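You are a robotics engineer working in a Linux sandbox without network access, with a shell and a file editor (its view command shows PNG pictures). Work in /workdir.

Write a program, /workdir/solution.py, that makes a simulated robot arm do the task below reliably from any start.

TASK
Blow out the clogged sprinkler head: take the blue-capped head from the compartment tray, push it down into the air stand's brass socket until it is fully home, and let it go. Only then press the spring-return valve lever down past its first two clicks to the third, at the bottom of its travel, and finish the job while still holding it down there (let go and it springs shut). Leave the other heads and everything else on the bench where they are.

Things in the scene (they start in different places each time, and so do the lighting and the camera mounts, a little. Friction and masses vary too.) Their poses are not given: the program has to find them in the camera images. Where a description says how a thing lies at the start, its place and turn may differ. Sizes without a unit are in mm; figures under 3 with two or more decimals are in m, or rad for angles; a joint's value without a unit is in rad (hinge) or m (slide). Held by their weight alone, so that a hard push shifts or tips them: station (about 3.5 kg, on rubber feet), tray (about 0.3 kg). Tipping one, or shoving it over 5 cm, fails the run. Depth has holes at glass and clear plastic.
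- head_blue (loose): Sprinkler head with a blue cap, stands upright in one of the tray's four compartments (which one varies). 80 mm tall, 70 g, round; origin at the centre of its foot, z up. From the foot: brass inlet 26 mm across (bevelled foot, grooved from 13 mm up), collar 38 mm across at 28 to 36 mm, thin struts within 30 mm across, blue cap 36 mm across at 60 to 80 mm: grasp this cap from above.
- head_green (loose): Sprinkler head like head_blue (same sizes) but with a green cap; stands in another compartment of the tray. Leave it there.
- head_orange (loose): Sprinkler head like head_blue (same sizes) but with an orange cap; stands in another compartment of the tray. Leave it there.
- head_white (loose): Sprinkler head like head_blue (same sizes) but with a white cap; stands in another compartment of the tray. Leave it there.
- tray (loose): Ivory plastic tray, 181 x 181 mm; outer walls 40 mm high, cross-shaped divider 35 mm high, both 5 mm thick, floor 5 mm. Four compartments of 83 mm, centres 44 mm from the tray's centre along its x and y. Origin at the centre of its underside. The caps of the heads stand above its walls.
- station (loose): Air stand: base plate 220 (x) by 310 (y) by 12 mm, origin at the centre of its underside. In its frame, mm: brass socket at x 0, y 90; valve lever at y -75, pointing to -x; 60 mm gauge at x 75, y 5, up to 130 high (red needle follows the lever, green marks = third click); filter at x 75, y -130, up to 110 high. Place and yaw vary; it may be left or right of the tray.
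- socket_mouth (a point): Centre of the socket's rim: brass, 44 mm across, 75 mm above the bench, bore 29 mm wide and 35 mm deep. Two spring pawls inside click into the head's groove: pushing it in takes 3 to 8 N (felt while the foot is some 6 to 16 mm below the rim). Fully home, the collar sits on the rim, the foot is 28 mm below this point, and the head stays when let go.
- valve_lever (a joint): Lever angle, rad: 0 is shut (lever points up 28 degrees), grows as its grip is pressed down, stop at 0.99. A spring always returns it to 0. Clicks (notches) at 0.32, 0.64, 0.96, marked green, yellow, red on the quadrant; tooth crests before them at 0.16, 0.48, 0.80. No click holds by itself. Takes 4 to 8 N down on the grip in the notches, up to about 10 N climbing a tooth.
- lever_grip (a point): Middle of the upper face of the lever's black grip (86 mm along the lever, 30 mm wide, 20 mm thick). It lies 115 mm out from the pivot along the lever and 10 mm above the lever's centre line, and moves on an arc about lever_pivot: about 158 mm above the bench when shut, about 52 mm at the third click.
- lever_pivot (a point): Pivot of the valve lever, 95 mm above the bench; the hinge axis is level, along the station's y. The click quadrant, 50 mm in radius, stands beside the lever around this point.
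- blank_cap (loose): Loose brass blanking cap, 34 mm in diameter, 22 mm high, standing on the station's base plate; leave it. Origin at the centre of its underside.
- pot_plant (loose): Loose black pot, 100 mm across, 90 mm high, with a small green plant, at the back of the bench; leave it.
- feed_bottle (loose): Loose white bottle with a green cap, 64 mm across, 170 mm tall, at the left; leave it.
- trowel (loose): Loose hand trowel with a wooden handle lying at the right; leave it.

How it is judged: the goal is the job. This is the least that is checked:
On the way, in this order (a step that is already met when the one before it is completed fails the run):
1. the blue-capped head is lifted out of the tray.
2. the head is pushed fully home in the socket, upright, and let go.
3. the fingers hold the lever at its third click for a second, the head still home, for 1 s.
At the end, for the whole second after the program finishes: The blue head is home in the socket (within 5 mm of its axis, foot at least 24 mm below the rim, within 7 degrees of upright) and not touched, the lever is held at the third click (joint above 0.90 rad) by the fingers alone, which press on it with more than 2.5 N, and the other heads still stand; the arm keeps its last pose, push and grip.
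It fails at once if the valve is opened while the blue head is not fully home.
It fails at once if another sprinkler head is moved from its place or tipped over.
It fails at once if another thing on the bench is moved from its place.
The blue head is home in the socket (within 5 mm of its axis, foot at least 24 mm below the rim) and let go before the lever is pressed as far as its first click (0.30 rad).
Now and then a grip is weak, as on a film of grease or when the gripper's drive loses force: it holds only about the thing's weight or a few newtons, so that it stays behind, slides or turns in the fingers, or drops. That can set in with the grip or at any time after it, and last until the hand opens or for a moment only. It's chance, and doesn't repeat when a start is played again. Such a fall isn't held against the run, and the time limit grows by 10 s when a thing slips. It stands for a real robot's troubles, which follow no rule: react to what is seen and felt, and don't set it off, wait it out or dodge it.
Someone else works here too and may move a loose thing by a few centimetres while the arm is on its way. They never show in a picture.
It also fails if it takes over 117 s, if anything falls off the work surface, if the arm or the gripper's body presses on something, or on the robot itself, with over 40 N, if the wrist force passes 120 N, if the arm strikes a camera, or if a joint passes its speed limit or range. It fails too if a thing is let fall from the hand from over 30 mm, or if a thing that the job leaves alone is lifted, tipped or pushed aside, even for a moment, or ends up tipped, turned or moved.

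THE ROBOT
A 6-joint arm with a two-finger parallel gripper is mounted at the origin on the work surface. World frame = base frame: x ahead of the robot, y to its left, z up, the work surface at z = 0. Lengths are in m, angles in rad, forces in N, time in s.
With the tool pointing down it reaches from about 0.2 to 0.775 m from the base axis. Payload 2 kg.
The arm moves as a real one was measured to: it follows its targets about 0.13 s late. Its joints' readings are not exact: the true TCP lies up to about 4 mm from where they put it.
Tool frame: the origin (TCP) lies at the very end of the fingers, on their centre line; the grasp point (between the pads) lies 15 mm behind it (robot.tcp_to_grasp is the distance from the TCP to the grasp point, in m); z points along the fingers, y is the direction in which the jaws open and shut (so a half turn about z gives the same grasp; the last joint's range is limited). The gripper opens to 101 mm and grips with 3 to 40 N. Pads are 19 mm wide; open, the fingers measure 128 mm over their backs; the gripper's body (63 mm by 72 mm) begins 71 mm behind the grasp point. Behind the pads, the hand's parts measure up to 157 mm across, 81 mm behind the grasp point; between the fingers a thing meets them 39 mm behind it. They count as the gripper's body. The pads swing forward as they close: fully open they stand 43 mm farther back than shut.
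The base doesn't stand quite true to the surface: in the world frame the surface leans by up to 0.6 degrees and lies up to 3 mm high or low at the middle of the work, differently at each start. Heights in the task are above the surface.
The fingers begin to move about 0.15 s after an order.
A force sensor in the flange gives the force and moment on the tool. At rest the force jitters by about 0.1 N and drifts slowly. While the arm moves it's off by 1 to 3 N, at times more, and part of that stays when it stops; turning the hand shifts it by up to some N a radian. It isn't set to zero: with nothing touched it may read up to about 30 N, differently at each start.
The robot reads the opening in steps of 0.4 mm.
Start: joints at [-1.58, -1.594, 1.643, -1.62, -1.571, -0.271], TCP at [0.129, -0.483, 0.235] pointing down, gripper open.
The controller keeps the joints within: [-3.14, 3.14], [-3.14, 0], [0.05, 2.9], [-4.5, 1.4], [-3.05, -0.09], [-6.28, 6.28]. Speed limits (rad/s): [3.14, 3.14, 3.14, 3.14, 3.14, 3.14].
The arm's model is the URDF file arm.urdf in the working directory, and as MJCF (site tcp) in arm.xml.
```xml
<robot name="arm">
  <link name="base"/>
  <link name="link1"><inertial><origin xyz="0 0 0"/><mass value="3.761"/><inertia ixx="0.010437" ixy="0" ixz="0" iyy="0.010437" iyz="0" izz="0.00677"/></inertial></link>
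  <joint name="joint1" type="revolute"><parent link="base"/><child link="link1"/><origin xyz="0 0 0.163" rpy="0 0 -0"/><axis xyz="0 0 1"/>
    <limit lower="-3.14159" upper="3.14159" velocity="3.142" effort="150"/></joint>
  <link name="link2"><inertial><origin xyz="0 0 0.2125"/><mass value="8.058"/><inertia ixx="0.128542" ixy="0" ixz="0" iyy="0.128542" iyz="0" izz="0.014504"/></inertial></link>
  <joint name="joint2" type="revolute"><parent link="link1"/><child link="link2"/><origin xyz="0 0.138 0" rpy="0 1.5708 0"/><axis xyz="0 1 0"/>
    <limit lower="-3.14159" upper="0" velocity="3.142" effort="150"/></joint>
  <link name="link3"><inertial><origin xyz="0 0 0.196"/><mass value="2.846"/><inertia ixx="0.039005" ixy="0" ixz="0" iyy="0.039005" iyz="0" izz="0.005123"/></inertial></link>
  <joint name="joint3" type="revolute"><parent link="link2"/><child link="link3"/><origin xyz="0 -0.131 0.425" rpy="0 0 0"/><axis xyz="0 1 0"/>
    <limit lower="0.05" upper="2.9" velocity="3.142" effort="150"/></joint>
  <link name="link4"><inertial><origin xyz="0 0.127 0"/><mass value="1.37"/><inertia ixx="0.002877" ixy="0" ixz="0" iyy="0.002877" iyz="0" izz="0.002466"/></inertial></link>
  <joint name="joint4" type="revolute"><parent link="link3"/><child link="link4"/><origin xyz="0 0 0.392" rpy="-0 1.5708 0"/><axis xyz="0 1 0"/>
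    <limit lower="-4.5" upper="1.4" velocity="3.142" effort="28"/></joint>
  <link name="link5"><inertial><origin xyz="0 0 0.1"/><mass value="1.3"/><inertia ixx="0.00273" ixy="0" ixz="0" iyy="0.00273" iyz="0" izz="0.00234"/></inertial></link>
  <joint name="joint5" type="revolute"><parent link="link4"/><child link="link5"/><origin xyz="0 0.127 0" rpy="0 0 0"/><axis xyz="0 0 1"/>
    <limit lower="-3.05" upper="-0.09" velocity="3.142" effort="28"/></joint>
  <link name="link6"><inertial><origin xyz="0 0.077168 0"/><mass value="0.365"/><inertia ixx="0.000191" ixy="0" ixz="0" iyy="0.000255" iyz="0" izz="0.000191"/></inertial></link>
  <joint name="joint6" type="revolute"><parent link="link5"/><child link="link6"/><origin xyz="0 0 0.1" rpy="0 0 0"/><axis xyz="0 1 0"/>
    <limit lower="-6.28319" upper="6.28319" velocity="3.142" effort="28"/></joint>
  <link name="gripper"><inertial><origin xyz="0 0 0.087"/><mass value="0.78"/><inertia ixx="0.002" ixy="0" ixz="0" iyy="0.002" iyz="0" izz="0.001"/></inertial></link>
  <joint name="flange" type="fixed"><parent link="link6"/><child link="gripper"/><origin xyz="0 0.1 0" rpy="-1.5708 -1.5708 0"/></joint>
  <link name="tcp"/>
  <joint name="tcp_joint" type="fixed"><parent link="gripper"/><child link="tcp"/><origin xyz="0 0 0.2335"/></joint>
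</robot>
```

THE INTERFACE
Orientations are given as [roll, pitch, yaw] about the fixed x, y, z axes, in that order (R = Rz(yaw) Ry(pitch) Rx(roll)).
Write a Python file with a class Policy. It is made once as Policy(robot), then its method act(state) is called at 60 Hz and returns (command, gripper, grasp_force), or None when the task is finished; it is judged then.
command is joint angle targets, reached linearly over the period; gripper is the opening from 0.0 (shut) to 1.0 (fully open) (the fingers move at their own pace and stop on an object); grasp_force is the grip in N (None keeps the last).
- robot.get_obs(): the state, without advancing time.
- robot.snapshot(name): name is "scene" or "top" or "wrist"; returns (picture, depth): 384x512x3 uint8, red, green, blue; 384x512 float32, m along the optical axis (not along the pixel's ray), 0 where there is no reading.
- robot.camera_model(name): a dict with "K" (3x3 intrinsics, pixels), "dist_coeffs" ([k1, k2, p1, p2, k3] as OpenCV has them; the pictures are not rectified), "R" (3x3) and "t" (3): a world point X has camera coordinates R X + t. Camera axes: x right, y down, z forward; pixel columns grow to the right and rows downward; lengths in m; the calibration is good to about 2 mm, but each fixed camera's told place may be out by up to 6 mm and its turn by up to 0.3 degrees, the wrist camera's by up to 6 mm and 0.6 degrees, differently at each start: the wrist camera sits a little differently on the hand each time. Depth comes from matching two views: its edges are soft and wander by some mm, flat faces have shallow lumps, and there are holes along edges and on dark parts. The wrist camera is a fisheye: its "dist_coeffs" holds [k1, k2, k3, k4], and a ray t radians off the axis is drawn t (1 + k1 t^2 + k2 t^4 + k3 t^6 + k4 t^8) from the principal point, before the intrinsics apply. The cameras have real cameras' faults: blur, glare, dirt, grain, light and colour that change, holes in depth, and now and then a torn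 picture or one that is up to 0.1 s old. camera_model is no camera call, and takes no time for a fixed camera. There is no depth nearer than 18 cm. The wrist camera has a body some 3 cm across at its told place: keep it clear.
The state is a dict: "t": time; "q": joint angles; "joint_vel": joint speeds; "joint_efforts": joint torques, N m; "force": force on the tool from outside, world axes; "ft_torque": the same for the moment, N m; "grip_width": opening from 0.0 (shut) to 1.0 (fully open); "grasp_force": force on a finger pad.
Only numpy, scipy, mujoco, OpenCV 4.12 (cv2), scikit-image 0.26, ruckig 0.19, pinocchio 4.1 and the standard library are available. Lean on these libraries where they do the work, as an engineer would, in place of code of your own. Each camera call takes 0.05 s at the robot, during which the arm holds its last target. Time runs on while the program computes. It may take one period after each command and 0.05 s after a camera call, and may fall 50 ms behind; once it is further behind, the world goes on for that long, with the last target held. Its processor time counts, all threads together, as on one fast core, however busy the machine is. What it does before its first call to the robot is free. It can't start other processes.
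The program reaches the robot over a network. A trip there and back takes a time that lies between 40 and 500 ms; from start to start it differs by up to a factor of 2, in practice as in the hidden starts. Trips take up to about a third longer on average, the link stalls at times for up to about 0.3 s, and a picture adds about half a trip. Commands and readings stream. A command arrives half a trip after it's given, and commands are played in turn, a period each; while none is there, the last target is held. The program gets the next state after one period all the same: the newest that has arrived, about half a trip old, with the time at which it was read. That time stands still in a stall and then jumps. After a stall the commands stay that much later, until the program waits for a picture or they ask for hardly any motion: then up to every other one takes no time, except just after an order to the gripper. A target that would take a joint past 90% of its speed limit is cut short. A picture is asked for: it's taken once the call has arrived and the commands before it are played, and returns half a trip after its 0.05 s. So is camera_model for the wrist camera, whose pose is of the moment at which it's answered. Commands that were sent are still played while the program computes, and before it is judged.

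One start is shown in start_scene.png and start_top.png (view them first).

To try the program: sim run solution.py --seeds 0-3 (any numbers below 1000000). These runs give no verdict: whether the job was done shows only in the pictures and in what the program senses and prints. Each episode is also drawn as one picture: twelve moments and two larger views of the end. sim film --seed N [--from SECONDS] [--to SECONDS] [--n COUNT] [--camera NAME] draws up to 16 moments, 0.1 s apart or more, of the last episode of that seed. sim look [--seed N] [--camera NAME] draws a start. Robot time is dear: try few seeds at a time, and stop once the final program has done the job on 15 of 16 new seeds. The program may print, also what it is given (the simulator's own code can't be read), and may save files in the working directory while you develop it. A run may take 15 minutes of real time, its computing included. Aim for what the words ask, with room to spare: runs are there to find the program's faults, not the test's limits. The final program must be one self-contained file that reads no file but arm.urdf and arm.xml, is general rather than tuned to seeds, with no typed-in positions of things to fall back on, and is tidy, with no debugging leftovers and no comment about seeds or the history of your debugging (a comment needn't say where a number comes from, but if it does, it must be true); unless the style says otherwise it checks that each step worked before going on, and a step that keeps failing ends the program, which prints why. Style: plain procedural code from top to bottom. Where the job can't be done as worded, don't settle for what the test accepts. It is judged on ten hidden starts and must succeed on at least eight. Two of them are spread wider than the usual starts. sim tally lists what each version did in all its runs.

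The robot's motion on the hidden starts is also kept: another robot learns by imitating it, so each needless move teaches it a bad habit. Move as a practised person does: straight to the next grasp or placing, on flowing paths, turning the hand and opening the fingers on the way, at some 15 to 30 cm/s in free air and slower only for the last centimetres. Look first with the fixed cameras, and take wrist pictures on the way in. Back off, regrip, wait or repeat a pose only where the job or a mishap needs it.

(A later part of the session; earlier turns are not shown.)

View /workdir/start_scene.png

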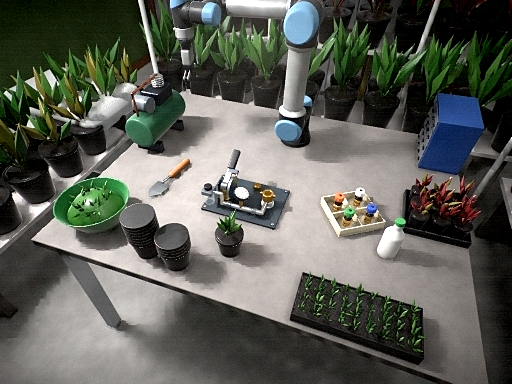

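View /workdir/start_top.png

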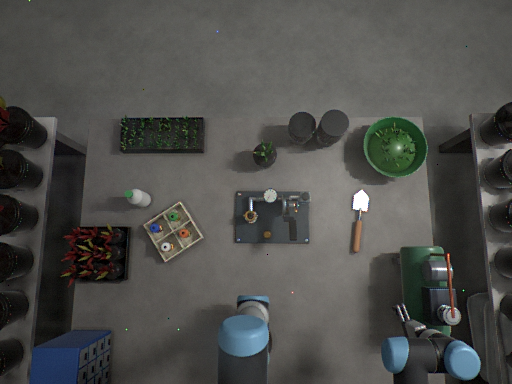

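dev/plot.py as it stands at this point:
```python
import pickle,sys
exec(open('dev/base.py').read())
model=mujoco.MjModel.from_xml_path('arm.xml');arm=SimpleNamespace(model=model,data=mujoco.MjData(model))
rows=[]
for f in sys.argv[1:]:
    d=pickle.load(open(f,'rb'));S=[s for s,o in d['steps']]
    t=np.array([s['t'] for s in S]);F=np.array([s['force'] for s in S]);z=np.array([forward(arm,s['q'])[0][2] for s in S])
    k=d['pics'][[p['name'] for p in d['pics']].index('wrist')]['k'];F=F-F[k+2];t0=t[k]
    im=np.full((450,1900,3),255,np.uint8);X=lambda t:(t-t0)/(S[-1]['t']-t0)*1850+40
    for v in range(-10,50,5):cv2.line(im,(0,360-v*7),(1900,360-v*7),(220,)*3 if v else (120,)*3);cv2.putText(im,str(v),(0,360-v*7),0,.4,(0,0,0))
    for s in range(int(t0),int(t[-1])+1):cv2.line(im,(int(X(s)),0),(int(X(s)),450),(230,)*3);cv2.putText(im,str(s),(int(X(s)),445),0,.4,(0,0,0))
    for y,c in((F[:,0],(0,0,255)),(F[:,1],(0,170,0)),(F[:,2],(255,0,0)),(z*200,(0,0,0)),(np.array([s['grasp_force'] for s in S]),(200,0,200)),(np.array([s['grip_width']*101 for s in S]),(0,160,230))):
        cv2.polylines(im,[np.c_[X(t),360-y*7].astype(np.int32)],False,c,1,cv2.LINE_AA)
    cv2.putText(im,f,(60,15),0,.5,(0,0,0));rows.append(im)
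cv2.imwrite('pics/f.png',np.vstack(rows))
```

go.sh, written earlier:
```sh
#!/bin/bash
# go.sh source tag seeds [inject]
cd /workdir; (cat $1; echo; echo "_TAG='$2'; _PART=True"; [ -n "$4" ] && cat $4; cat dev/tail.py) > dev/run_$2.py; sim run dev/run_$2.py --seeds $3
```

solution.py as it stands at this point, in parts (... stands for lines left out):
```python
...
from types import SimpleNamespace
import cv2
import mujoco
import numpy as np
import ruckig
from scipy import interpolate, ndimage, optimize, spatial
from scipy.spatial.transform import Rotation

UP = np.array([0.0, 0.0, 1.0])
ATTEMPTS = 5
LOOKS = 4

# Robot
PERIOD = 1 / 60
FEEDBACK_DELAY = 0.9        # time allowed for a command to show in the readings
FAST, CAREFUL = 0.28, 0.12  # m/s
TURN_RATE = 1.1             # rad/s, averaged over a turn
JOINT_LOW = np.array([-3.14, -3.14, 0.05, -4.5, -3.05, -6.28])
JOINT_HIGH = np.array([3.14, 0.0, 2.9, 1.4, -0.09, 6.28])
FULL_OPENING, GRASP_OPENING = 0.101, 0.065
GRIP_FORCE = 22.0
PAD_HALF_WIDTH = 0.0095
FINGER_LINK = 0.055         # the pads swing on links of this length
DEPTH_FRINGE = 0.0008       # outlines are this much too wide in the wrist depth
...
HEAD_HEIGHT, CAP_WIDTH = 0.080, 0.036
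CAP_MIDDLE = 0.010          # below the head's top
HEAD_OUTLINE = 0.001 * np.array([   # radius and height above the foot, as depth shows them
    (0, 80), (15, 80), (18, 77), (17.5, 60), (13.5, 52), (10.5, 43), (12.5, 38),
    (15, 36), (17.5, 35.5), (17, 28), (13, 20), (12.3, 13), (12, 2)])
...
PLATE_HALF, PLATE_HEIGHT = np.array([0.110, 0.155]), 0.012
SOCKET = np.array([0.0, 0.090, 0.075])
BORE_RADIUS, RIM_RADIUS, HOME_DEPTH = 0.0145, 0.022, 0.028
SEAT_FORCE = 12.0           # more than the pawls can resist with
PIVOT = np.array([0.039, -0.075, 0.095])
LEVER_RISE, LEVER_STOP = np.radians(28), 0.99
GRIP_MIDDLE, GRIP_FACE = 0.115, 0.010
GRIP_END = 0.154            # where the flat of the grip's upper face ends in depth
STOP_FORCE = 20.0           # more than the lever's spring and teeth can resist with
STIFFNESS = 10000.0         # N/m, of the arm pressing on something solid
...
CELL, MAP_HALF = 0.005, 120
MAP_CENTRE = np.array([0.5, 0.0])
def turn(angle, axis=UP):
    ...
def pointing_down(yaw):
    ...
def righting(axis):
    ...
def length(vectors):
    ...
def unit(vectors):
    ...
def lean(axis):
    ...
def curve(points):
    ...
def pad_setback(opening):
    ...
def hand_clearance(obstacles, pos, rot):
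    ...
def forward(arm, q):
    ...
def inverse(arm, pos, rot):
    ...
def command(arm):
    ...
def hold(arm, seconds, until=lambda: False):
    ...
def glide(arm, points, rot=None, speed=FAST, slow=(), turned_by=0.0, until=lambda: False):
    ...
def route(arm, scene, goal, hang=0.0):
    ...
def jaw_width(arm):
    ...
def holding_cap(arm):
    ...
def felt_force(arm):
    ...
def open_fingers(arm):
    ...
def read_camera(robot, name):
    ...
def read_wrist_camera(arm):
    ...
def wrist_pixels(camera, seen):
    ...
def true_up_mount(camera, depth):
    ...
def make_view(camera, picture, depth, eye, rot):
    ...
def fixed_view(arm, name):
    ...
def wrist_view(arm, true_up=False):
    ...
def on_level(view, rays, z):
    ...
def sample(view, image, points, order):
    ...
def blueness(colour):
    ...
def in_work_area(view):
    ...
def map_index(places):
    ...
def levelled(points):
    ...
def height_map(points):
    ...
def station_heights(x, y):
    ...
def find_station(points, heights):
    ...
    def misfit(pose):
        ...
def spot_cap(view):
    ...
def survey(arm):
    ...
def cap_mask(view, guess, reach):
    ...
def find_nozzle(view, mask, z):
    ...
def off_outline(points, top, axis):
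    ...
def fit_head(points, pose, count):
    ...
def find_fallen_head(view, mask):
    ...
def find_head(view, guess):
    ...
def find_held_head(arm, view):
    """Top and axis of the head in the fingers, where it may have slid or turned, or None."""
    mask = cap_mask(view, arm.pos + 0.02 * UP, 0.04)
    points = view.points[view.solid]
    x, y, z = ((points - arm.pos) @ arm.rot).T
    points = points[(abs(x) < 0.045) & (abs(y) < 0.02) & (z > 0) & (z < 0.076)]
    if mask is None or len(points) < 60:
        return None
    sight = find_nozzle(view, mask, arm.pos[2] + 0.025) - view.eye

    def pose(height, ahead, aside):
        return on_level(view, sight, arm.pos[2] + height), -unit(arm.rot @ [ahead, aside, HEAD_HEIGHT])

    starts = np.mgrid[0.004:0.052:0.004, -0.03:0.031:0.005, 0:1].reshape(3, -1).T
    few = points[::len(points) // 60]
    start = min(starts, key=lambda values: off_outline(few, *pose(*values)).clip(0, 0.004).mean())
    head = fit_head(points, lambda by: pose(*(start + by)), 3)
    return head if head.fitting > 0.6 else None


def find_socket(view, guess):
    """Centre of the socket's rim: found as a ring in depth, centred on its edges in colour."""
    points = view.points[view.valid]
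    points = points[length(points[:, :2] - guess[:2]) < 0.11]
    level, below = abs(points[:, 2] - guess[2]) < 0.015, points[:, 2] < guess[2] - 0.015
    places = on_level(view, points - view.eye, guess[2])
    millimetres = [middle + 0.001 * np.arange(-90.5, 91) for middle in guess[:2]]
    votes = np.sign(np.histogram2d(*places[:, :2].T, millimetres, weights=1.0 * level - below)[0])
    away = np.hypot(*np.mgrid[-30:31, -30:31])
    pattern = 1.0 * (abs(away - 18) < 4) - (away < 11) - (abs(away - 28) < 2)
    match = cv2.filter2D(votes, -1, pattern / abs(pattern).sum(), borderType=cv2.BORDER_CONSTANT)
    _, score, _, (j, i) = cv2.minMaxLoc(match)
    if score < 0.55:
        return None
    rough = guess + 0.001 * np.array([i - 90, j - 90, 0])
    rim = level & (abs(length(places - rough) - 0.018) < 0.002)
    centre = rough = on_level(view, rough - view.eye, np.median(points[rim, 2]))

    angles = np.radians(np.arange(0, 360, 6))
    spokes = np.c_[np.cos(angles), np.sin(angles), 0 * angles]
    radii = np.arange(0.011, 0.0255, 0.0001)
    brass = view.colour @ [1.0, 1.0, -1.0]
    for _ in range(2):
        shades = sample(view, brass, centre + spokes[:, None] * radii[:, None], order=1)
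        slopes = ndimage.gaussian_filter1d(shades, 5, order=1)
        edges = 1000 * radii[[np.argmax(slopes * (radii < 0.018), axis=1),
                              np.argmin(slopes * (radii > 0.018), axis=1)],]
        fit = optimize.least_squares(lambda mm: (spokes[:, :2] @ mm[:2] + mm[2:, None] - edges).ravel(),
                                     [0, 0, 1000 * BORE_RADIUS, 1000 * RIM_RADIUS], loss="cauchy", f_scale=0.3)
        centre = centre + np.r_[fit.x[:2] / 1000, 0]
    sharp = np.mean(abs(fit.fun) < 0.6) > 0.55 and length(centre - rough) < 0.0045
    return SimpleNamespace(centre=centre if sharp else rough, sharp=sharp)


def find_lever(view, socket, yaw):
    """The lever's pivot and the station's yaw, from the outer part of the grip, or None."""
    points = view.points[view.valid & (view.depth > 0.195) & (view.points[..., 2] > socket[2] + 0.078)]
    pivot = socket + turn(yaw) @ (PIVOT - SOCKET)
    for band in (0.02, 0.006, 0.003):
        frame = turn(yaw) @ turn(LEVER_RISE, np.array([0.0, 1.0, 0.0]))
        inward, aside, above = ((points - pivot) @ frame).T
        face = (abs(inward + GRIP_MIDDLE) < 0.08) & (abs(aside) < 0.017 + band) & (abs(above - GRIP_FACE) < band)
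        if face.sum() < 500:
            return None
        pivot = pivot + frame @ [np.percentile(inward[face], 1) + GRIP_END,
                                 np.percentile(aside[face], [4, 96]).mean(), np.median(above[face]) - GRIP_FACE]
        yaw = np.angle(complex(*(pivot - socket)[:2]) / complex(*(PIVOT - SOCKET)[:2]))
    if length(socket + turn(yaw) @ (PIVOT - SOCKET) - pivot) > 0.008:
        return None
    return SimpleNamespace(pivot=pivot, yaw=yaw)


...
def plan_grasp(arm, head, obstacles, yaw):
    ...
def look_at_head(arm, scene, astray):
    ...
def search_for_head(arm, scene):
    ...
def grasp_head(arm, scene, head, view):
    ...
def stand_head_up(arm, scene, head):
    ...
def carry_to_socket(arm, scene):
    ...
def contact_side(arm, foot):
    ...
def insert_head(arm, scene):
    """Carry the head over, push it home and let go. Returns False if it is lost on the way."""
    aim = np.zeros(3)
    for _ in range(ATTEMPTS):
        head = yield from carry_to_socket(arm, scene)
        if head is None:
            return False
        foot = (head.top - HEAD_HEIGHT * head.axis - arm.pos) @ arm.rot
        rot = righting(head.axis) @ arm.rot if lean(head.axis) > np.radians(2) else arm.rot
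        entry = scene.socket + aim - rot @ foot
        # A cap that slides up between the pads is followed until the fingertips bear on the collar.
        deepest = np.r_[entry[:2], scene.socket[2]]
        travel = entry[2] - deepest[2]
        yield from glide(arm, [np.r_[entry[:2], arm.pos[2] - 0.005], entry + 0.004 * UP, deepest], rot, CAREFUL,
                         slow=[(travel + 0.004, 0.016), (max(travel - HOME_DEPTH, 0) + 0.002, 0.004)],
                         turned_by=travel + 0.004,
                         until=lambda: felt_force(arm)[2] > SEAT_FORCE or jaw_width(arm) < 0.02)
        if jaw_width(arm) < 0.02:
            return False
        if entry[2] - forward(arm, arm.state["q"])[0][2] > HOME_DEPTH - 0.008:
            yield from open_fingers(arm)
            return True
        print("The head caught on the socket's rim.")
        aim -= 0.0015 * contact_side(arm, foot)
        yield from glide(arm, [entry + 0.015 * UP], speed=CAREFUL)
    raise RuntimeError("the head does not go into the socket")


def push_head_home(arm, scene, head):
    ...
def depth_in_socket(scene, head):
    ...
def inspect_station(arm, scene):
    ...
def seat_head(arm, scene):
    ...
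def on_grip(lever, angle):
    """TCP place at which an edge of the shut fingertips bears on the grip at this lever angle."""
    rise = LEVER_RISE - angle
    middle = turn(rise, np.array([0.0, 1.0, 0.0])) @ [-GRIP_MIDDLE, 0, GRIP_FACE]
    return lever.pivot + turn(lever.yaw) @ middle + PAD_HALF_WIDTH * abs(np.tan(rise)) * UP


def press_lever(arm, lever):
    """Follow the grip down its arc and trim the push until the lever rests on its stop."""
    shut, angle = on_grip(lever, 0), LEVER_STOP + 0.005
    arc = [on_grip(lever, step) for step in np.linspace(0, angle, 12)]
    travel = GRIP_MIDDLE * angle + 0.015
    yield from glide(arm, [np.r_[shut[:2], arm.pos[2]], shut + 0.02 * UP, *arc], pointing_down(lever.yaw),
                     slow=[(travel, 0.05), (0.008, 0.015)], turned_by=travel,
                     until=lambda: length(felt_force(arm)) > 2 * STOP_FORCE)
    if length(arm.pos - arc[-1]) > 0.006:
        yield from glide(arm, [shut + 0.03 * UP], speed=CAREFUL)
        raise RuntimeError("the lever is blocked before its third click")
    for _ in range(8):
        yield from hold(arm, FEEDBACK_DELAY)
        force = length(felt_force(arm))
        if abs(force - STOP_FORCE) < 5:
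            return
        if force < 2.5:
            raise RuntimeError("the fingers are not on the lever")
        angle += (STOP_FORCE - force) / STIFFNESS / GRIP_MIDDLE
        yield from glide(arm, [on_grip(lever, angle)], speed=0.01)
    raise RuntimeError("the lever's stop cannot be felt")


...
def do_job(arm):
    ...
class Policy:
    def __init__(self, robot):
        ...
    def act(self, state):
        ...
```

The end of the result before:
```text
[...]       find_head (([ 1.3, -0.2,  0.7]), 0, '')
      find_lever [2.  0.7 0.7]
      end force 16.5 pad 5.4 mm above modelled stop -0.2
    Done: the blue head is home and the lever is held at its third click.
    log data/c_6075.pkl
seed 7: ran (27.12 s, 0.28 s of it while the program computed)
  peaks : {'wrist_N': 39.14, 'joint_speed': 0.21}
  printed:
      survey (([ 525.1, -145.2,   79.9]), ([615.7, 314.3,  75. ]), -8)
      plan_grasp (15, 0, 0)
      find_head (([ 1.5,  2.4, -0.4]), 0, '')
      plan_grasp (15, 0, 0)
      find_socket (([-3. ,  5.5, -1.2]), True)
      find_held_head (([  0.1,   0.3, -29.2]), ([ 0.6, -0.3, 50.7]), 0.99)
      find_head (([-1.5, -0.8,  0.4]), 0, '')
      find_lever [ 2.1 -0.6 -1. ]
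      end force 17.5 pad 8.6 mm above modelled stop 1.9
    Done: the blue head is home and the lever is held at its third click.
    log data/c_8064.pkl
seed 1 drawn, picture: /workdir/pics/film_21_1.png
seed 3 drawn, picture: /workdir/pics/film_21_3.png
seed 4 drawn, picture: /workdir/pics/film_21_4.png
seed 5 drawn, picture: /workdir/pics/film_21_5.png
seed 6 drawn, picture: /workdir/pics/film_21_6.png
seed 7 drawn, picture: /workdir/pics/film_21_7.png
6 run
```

```bash
cd /workdir; python3 dev/plot.py data/c_8153.pkl data/c_3059.pkl data/c_6075.pkl data/c_8064.pkl
```

View /workdir/pics/f.png

View /workdir/pics/film_21_6.png

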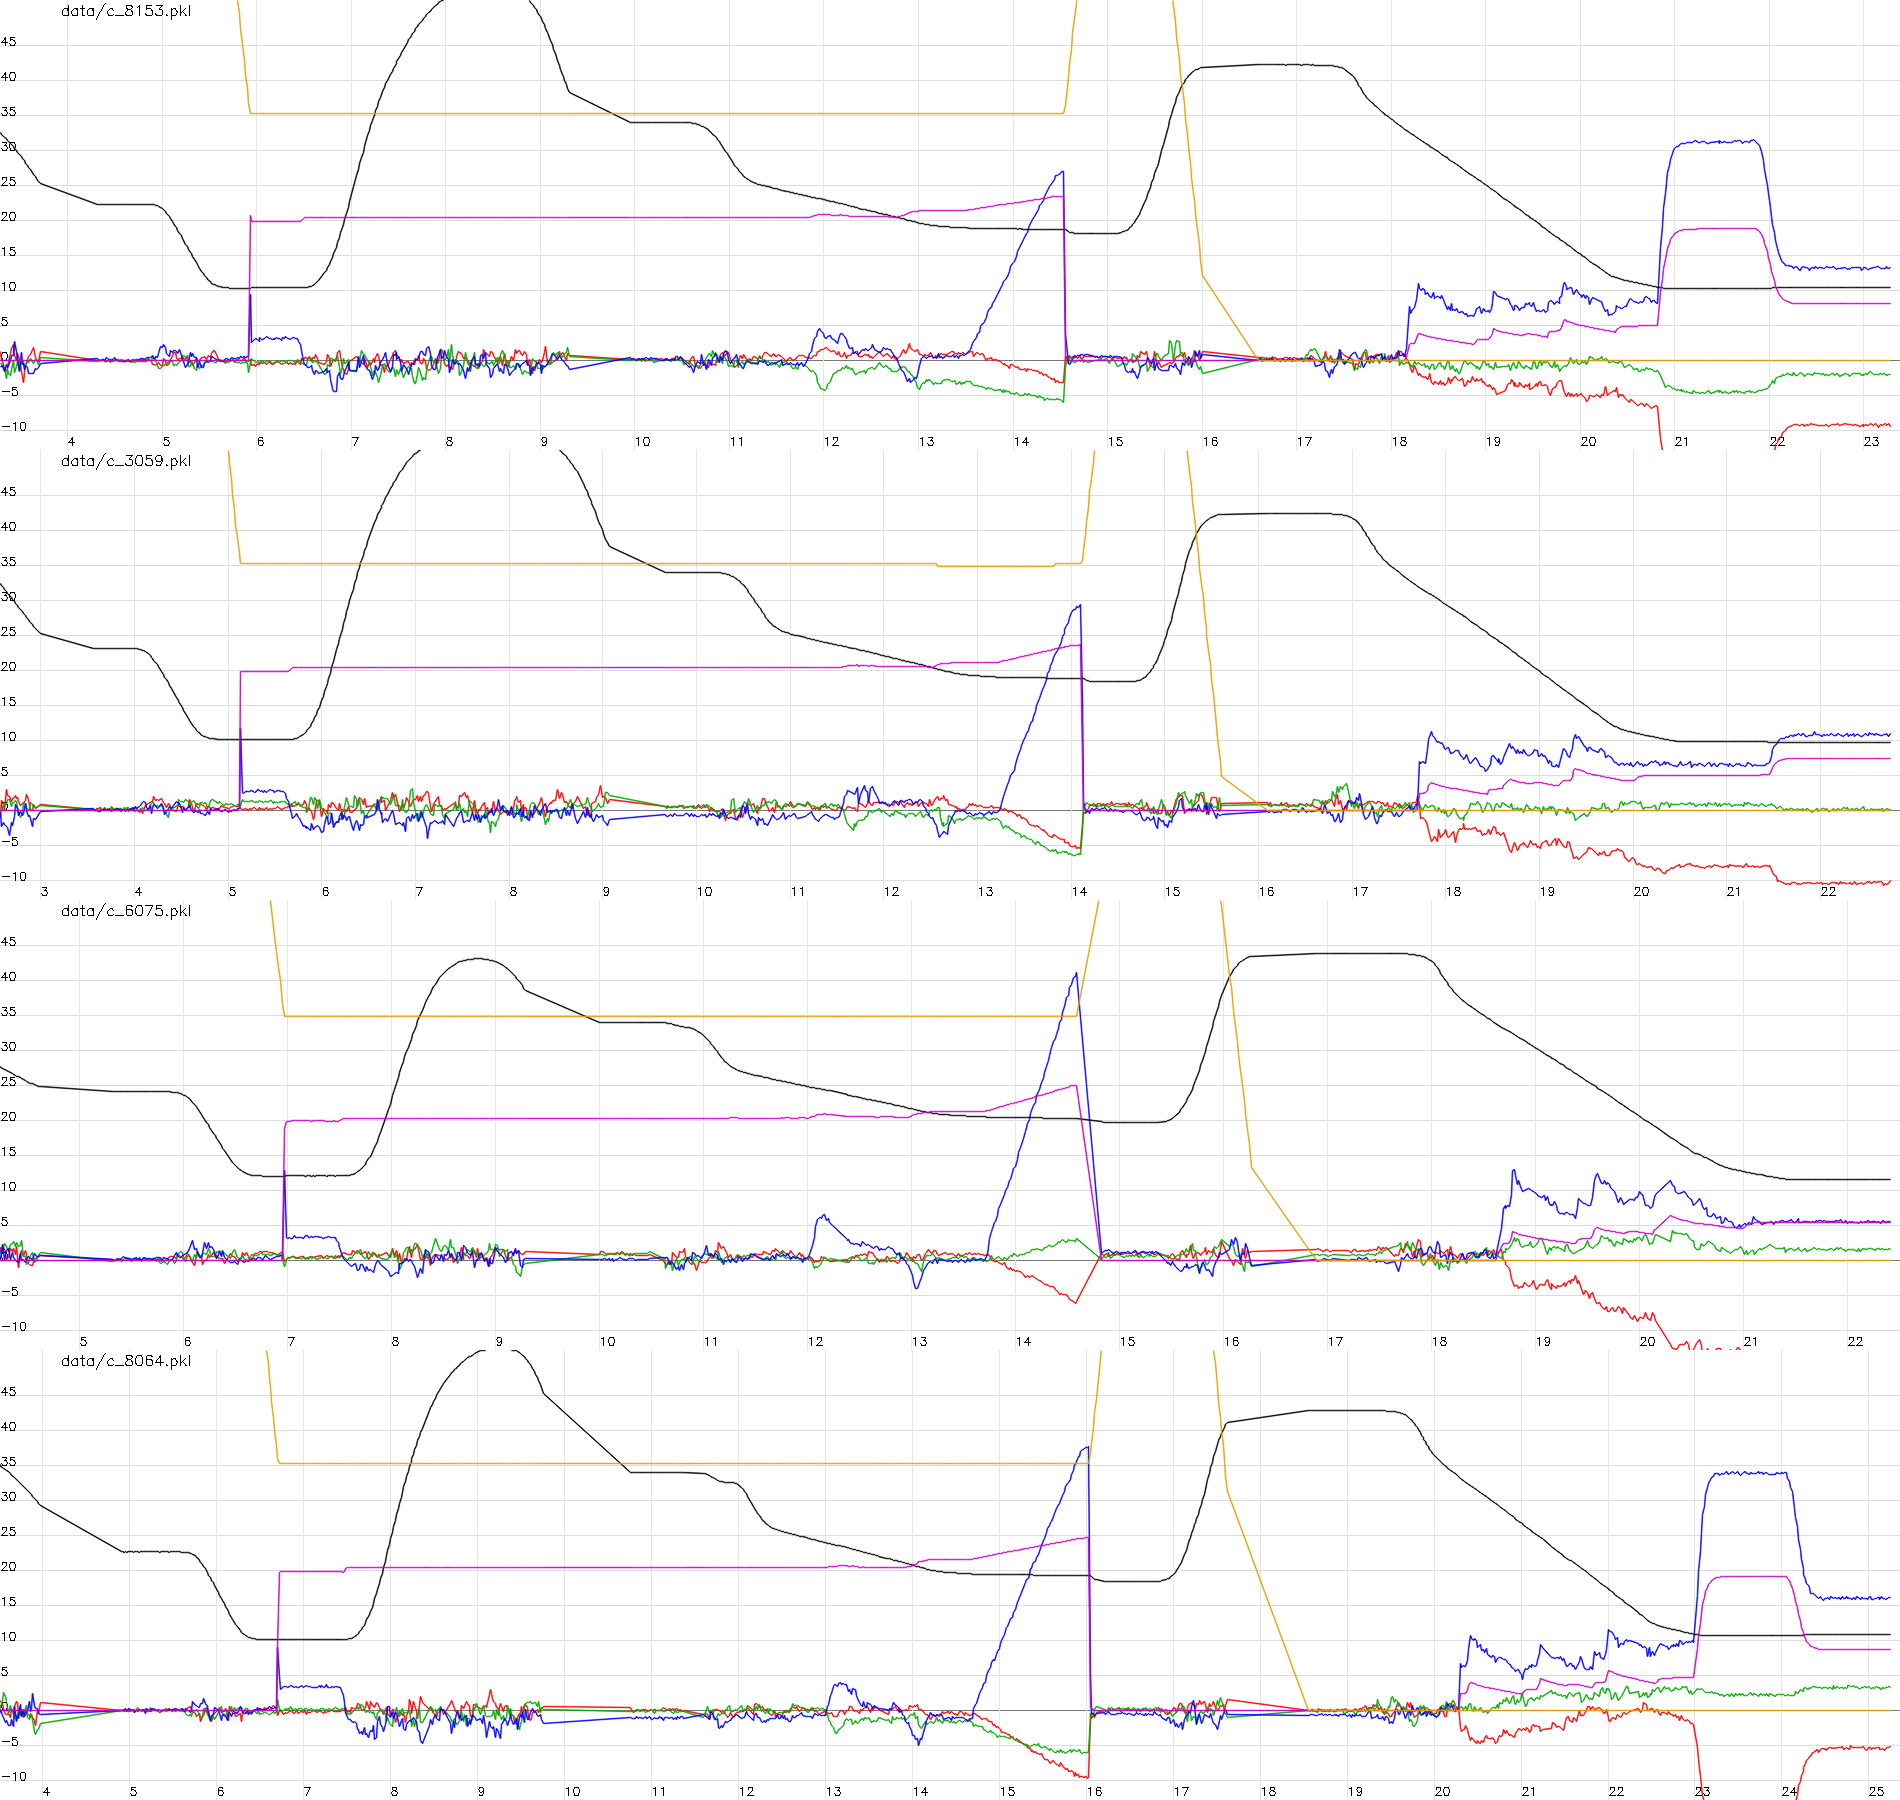

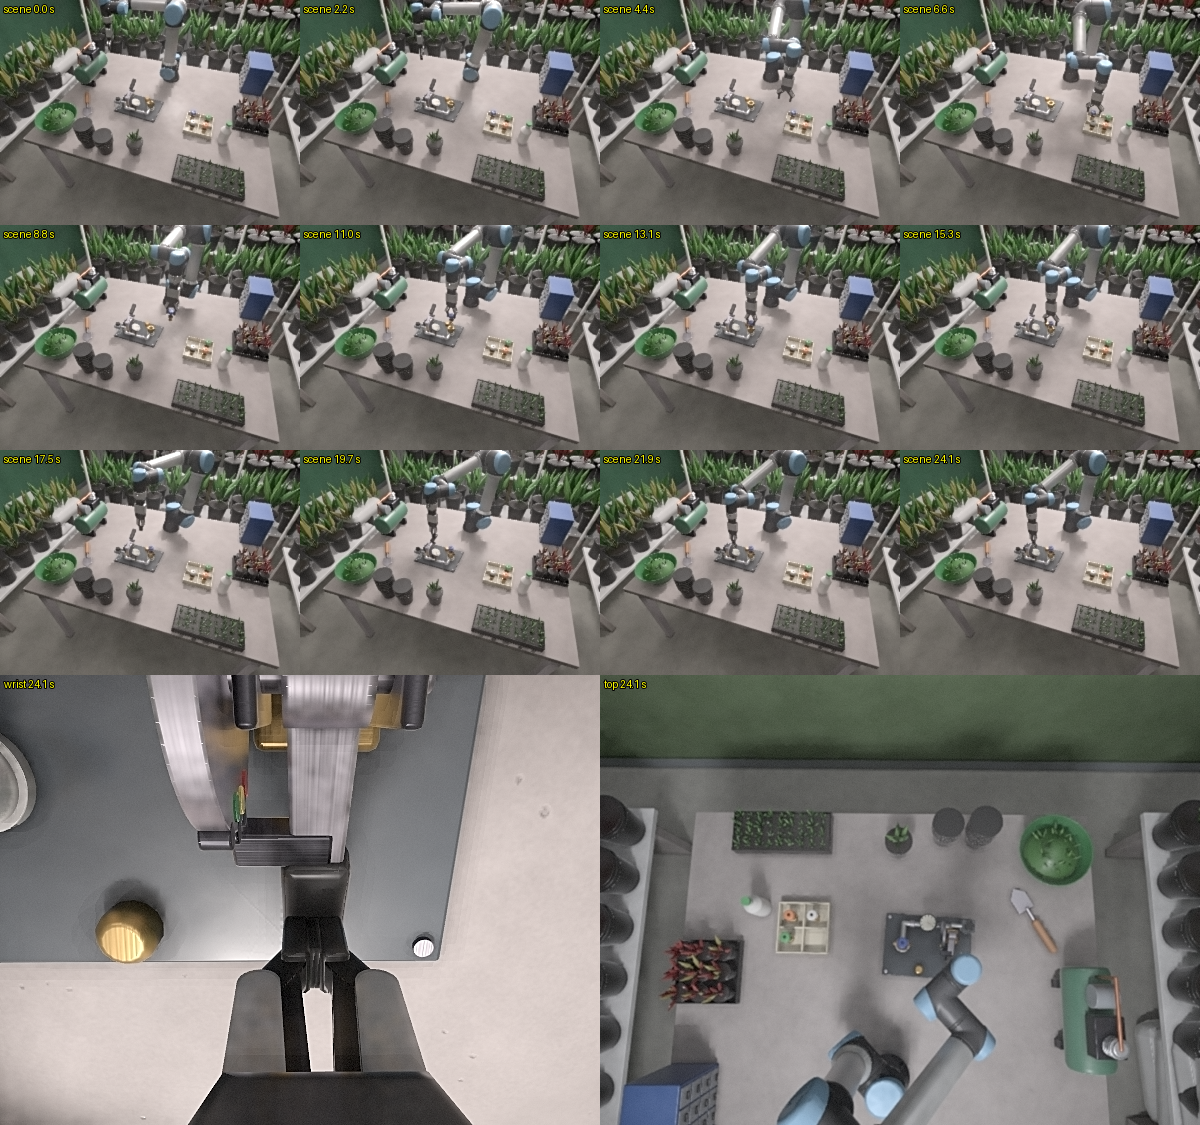

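```bash
cd /workdir; python3 - <<'E'
s=open('solution.py').read()
s=s.replace('''    head = fit_head(points, lambda by: pose(*(start + by)), 3)
    return head if head.fitting > 0.6 else None
''','''    head = fit_head(points, lambda by: pose(*(start + by)), 3)
    if head.fitting < 0.6:
        return None
    # The collar is six-sided, so the round inlet has the last word on the axis.
    inlet = points[abs((points - head.top) @ head.axis + HEAD_HEIGHT - 0.012) < 0.008]
    if len(inlet) < 25:
        return head
    return fit_head(inlet, lambda by: (head.top, unit(HEAD_HEIGHT * head.axis + arm.rot[:, :2] @ by)), 2)
''')
s=s.replace("+ 0.002, 0.004)],","+ 0.0015, 0.003)],")
s=s.replace("shut, angle = on_grip(lever, 0), LEVER_STOP + 0.005\n","shut, angle = on_grip(lever, 0), LEVER_STOP\n    normal = turn(lever.yaw) @ turn(LEVER_RISE - LEVER_STOP, LEFT) @ UP\n")
s=s.replace("        force = length(felt_force(arm))\n","        force = felt_force(arm) @ normal\n")
s=s.replace("np.array([0.0, 1.0, 0.0]))","LEFT)").replace("UP = np.array([0.0, 0.0, 1.0])\n","LEFT, UP = np.array([0.0, 1.0, 0.0]), np.array([0.0, 0.0, 1.0])\n")
s=s.replace("abs(force - STOP_FORCE) < 5:","abs(force - STOP_FORCE) < 6:")
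open('solution.py','w').write(s)
E
cat > dev/t2.py <<'E'
import pickle,glob,sys,time
sys.path.insert(0,'.');from solution import *
import solution
np.set_printoptions(precision=1,suppress=True)
model=mujoco.MjModel.from_xml_path('arm.xml');arm=SimpleNamespace(model=model,data=mujoco.MjData(model))
fh=fit_head
def spy(p,*a):
    h=fh(p,*a);print(len(p),(h.top-.08*h.axis-arm.pos)@arm.rot*1000,end=' | ');return h
solution.fit_head=spy
for f in sorted(glob.glob(sys.argv[1])):
    d=pickle.load(open(f,'rb'));arm.robot=SimpleNamespace(camera_model=lambda n:d['cams'][n]);arm.pos,arm.rot=forward(arm,d['camq']);cam=read_wrist_camera(arm);P=d['pics']
    true_up_mount(cam,P[1]['dep'])
    def V(i):
        arm.pos,arm.rot=forward(arm,P[i]['st']['q']);return make_view(cam,P[i]['im'],P[i]['dep'],arm.pos+arm.rot@cam.pos,arm.rot@cam.rot)
    h=find_held_head(arm,V(2))
    F=np.array([s['force'] for s,o in d['steps'][P[2]['k']:P[3]['k']]])-P[2]['st']['force'];k=np.argmax(F[:,2]>10)
    print(f,'top',(h.top-arm.pos)@arm.rot*1000,'side force',(F[k-45:k-25].mean(0)@arm.rot)[:2])
E
python3 dev/t2.py 'data/[bc]_*'
```

```text
880 [ 0.2 -0.8 50.9] | 73 [ 0.3 -1.3 50.8] | data/b_1668.pkl top [  0.2   0.5 -29.1] side force [-0.6  3.2]
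881 [-0.7 -0.5 50.8] | 87 [-0.7 -1.2 50.8] | data/b_5058.pkl top [ -0.8   0.3 -29.2] side force [-0.3  0.3]
610 [-0.4  0.1 50.6] | 42 [-0.2 -0.1 50.6] | data/b_8153.pkl top [ -0.2   0.6 -29.4] side force [-0.2 -0.9]
757 [-0.2 -0.1 50.5] | 56 [-0.3  0.7 50.5] | data/c_2622.pkl top [  0.   -0.8 -29.5] side force [-0. -0.]
815 [ 1.9 -0.3 50.7] | 66 [ 1.7 -0.5 50.7] | data/c_3059.pkl top [ -0.1   0.  -29.2] side force [-0.   1.6]
680 [-0.8 -0.9 50.6] | 39 [-0.6 -0.8 50.6] | data/c_4422.pkl top [  0.2   0.6 -29.4] side force [-0.3  1.1]
841 [-0.2 -0.  50.9] | 73 [-0.3 -0.3 50.9] | data/c_6075.pkl top [  0.    0.2 -29.1] side force [-0.   0.2]
760 [ 0.6 -0.3 50.7] | 69 [ 0.7 -0.5 50.7] | data/c_8064.pkl top [  0.1   0.3 -29.3] side force [-0.2  1.5]
647 [-0.4  0.2 50.8] | 71 [-0.2 -0.1 50.8] | data/c_8153.pkl top [ -0.5  -0.3 -29.2] side force [-0.   3.2]
```

```bash
cd /workdir; python3 - <<'E'
s=open('solution.py').read()
a=s.index("    if head.fitting < 0.6:");b=s.index("\n\ndef find_socket")
s=s[:a]+"    return head if head.fitting > 0.6 else None\n"+s[b:]
open('solution.py','w').write(s)
E
cat > dev/i_aim.py <<'E'
_fs=find_socket
def find_socket(v,g):
    r=_fs(v,g)
    if r is not None and not _n: r.centre=r.centre+[.0045,.0045,0]; _n.append(1)
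    return r
_n=[]
_sv=survey
def survey(arm):
    s=_sv(arm); s.cap=s.cap+[.01,.035,0]; s.socket=s.socket+[.035,.005,0]; s.yaw+=.12; return s
E
mk(){ cat > dev/i_$1.py <<E
def _inject(s,st,o):
    a=s.p.arm;m=s.mem
    if 'p0' not in m and holding_cap(a) and a.opening==0: m['p0']=a.pos.copy()
    if 'p0' in m and 'k' not in m and ($2): m['k']=0
    if 'k' in m and m['k']<$3:
        m['k']+=1; return (o[0],.40,o[2])
    return o
E
}
mk drop "length(a.pos[:2]-m['p0'][:2])>.13" 14
mk stay "a.pos[2]-m['p0'][2]>.0001" 24
dev/go.sh solution.py d 8 dev/i_aim.py; dev/go.sh solution.py e 3,0 dev/i_drop.py; dev/go.sh solution.py f 9 dev/i_stay.py
```

```text
seed 8: ran (34.63 s, 0.34 s of it while the program computed)
  peaks : {'wrist_N': 50.19, 'joint_speed': 0.49}
  printed:
      survey (([495.4, 125.7,  82.9]), ([ 475.2, -129.1,   75. ]), 8)
      plan_grasp (15, 45, 0)
      find_head (([ -8.5, -28.1,  -1.9]), 0, '')
      find_head (([-1.1,  0. ,  1.6]), 0, '')
      plan_grasp (15, 0, 0)
      find_socket (([-32.6,  -1.5,  -2.3]), True)
      find_held_head (([  0. ,  -0.6, -29.1]), ([-0.1, -0.7, 50.9]), 0.93)
    The head caught on the socket's rim.
      contact_side [-0.4  0.9  0. ]
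      find_socket (([-4.7, -3.9,  0.9]), True)
      find_held_head (([ -1.4,  -0.4, -36.3]), ([-1.5, -2.6, 43.7]), 0.96)
      find_head (([ 0.4, -0.8, -0.5]), 0, '')
      find_lever [-17.8  -2.1   1. ]
      end force 21.5 pad 9.7 mm above modelled stop -0.5
    Done: the blue head is home and the lever is held at its third click.
    log data/d_8789.pkl
seed 8 drawn, picture: /workdir/pics/film_22_8.png
1 run
seed 3: ran (47.19 s, 0.47 s of it while the program computed)
  peaks : {'wrist_N': 51.63, 'joint_speed': 0.57}
  printed:
      survey (([ 474.2, -310.4,   82.4]), ([444.9, 399.3,  75. ]), 2)
      plan_grasp (15, 0, 0)
      find_head (([ 3. ,  4.1, -2.9]), 0, '')
      plan_grasp (15, 0, 0)
    The head slipped out of the fingers.
      plan_grasp (15, 0, 0)
      find_head (([-12. ,  13.8, -12. ]), 90, np.float64(0.8050420168067227))
      find_head (([0.4, 1. , 1.2]), 89, np.float64(0.7947976878612717))
      plan_grasp (15, -85, 13)
      plan_grasp (15, 0, 0)
      find_head (([-2.5,  4.9, -4.6]), 0, '')
      plan_grasp (15, 0, 0)
      find_socket (([-1.8,  9. , -3.4]), True)
      find_held_head (([ -0.3,  -0.1, -29. ]), ([ 1.3,  0.1, 51. ]), 0.96)
      find_head (([-1.8, -0.8,  0.9]), 0, '')
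      find_lever [-0.4 -1.3 -1. ]
      end force 22.5 pad 10.6 mm above modelled stop -1.2
    Done: the blue head is home and the lever is held at its third click.
    log data/e_3059.pkl
seed 0: ran (56.08 s, 0.97 s of it while the program computed)
  peaks : {'wrist_N': 26.85, 'joint_speed': 0.88}
  printed:
      survey (([442. , 250.1,  88.7]), ([676.8, -33.1,  75. ]), -14)
      plan_grasp (15, 0, 0)
      find_head (([-5. ,  4.4, -4.1]), 0, '')
      plan_grasp (15, 0, 0)
    The head slipped out of the fingers.
      plan_grasp (15, 0, 0)
      find_head (([-84.5, -41.3, -19.9]), 91, np.float64(0.642512077294686))
      find_head (([ 4.1, 20.8, 13.3]), 47, np.float64(0.5664335664335665))
      find_head (([ -6. , -19.5, -13.8]), 91, np.float64(0.8103186646433991))
      find_head (([ 5.2, 19.5, 13.5]), 45, np.float64(0.5430016863406408))
      find_head (([ -4.3, -20.5, -12.6]), 91, np.float64(0.7811094452773614))
      find_head (([ 3. , 18.9, 11.9]), 44, np.float64(0.5392670157068062))
      find_head (([ -2. , -18.5,  -9.5]), 91, np.float64(0.7917888563049853))
      find_head (([-1.8, -0.9, -1.9]), 91, np.float64(0.8158295281582952))
      plan_grasp (15, -59, 14)
      plan_grasp (15, 0, 0)
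      find_head (([ 1.1,  1. , -2. ]), 0, '')
      plan_grasp (15, 0, 0)
      find_socket (([-3.9,  4.1, -1.5]), True)
      find_held_head (([  0. ,   0.2, -29. ]), ([ 0.2, -0.7, 51. ]), 0.98)
      find_head (([-0.2, -1. ,  1.1]), 0, '')
      find_lever [ 1.4 -1.4 -1. ]
      end force 20.0 pad 9.9 mm above modelled stop 1.4
    Done: the blue head is home and the lever is held at its third click.
    log data/e_1668.pkl
seed 0 drawn, picture: /workdir/pics/film_24_0.png
seed 3 drawn, picture: /workdir/pics/film_24_3.png
2 run
seed 9: ran (31.56 s, 0.32 s of it while the program computed)
  peaks : {'wrist_N': 22.72, 'joint_speed': 0.23}
  printed:
      survey (([ 570.1, -280.9,   81.9]), ([608.3, 397.8,  75. ]), 8)
      plan_grasp (15, 0, 0)
      find_head (([-0.6, -1.1,  3.1]), 0, '')
      plan_grasp (15, 0, 0)
    The head slipped out of the fingers.
      plan_grasp (15, -15, 0)
      find_head (([ 0.9, -8.4, 10.2]), 0, '')
      plan_grasp (15, 0, 0)
      find_socket (([-7.4,  1.4, -2.3]), True)
      find_held_head (([ -0.8,   0. , -22.7]), ([ 0.7,  0.2, 57.3]), 0.93)
      find_head (([-0.7, -2. ,  0.7]), 0, '')
      find_lever [ 2.2 -0.5  1.2]
      end force 23.0 pad 9.7 mm above modelled stop -0.7
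    Done: the blue head is home and the lever is held at its third click.
    log data/f_2511.pkl
seed 9 drawn, picture: /workdir/pics/film_25_9.png
1 run
```

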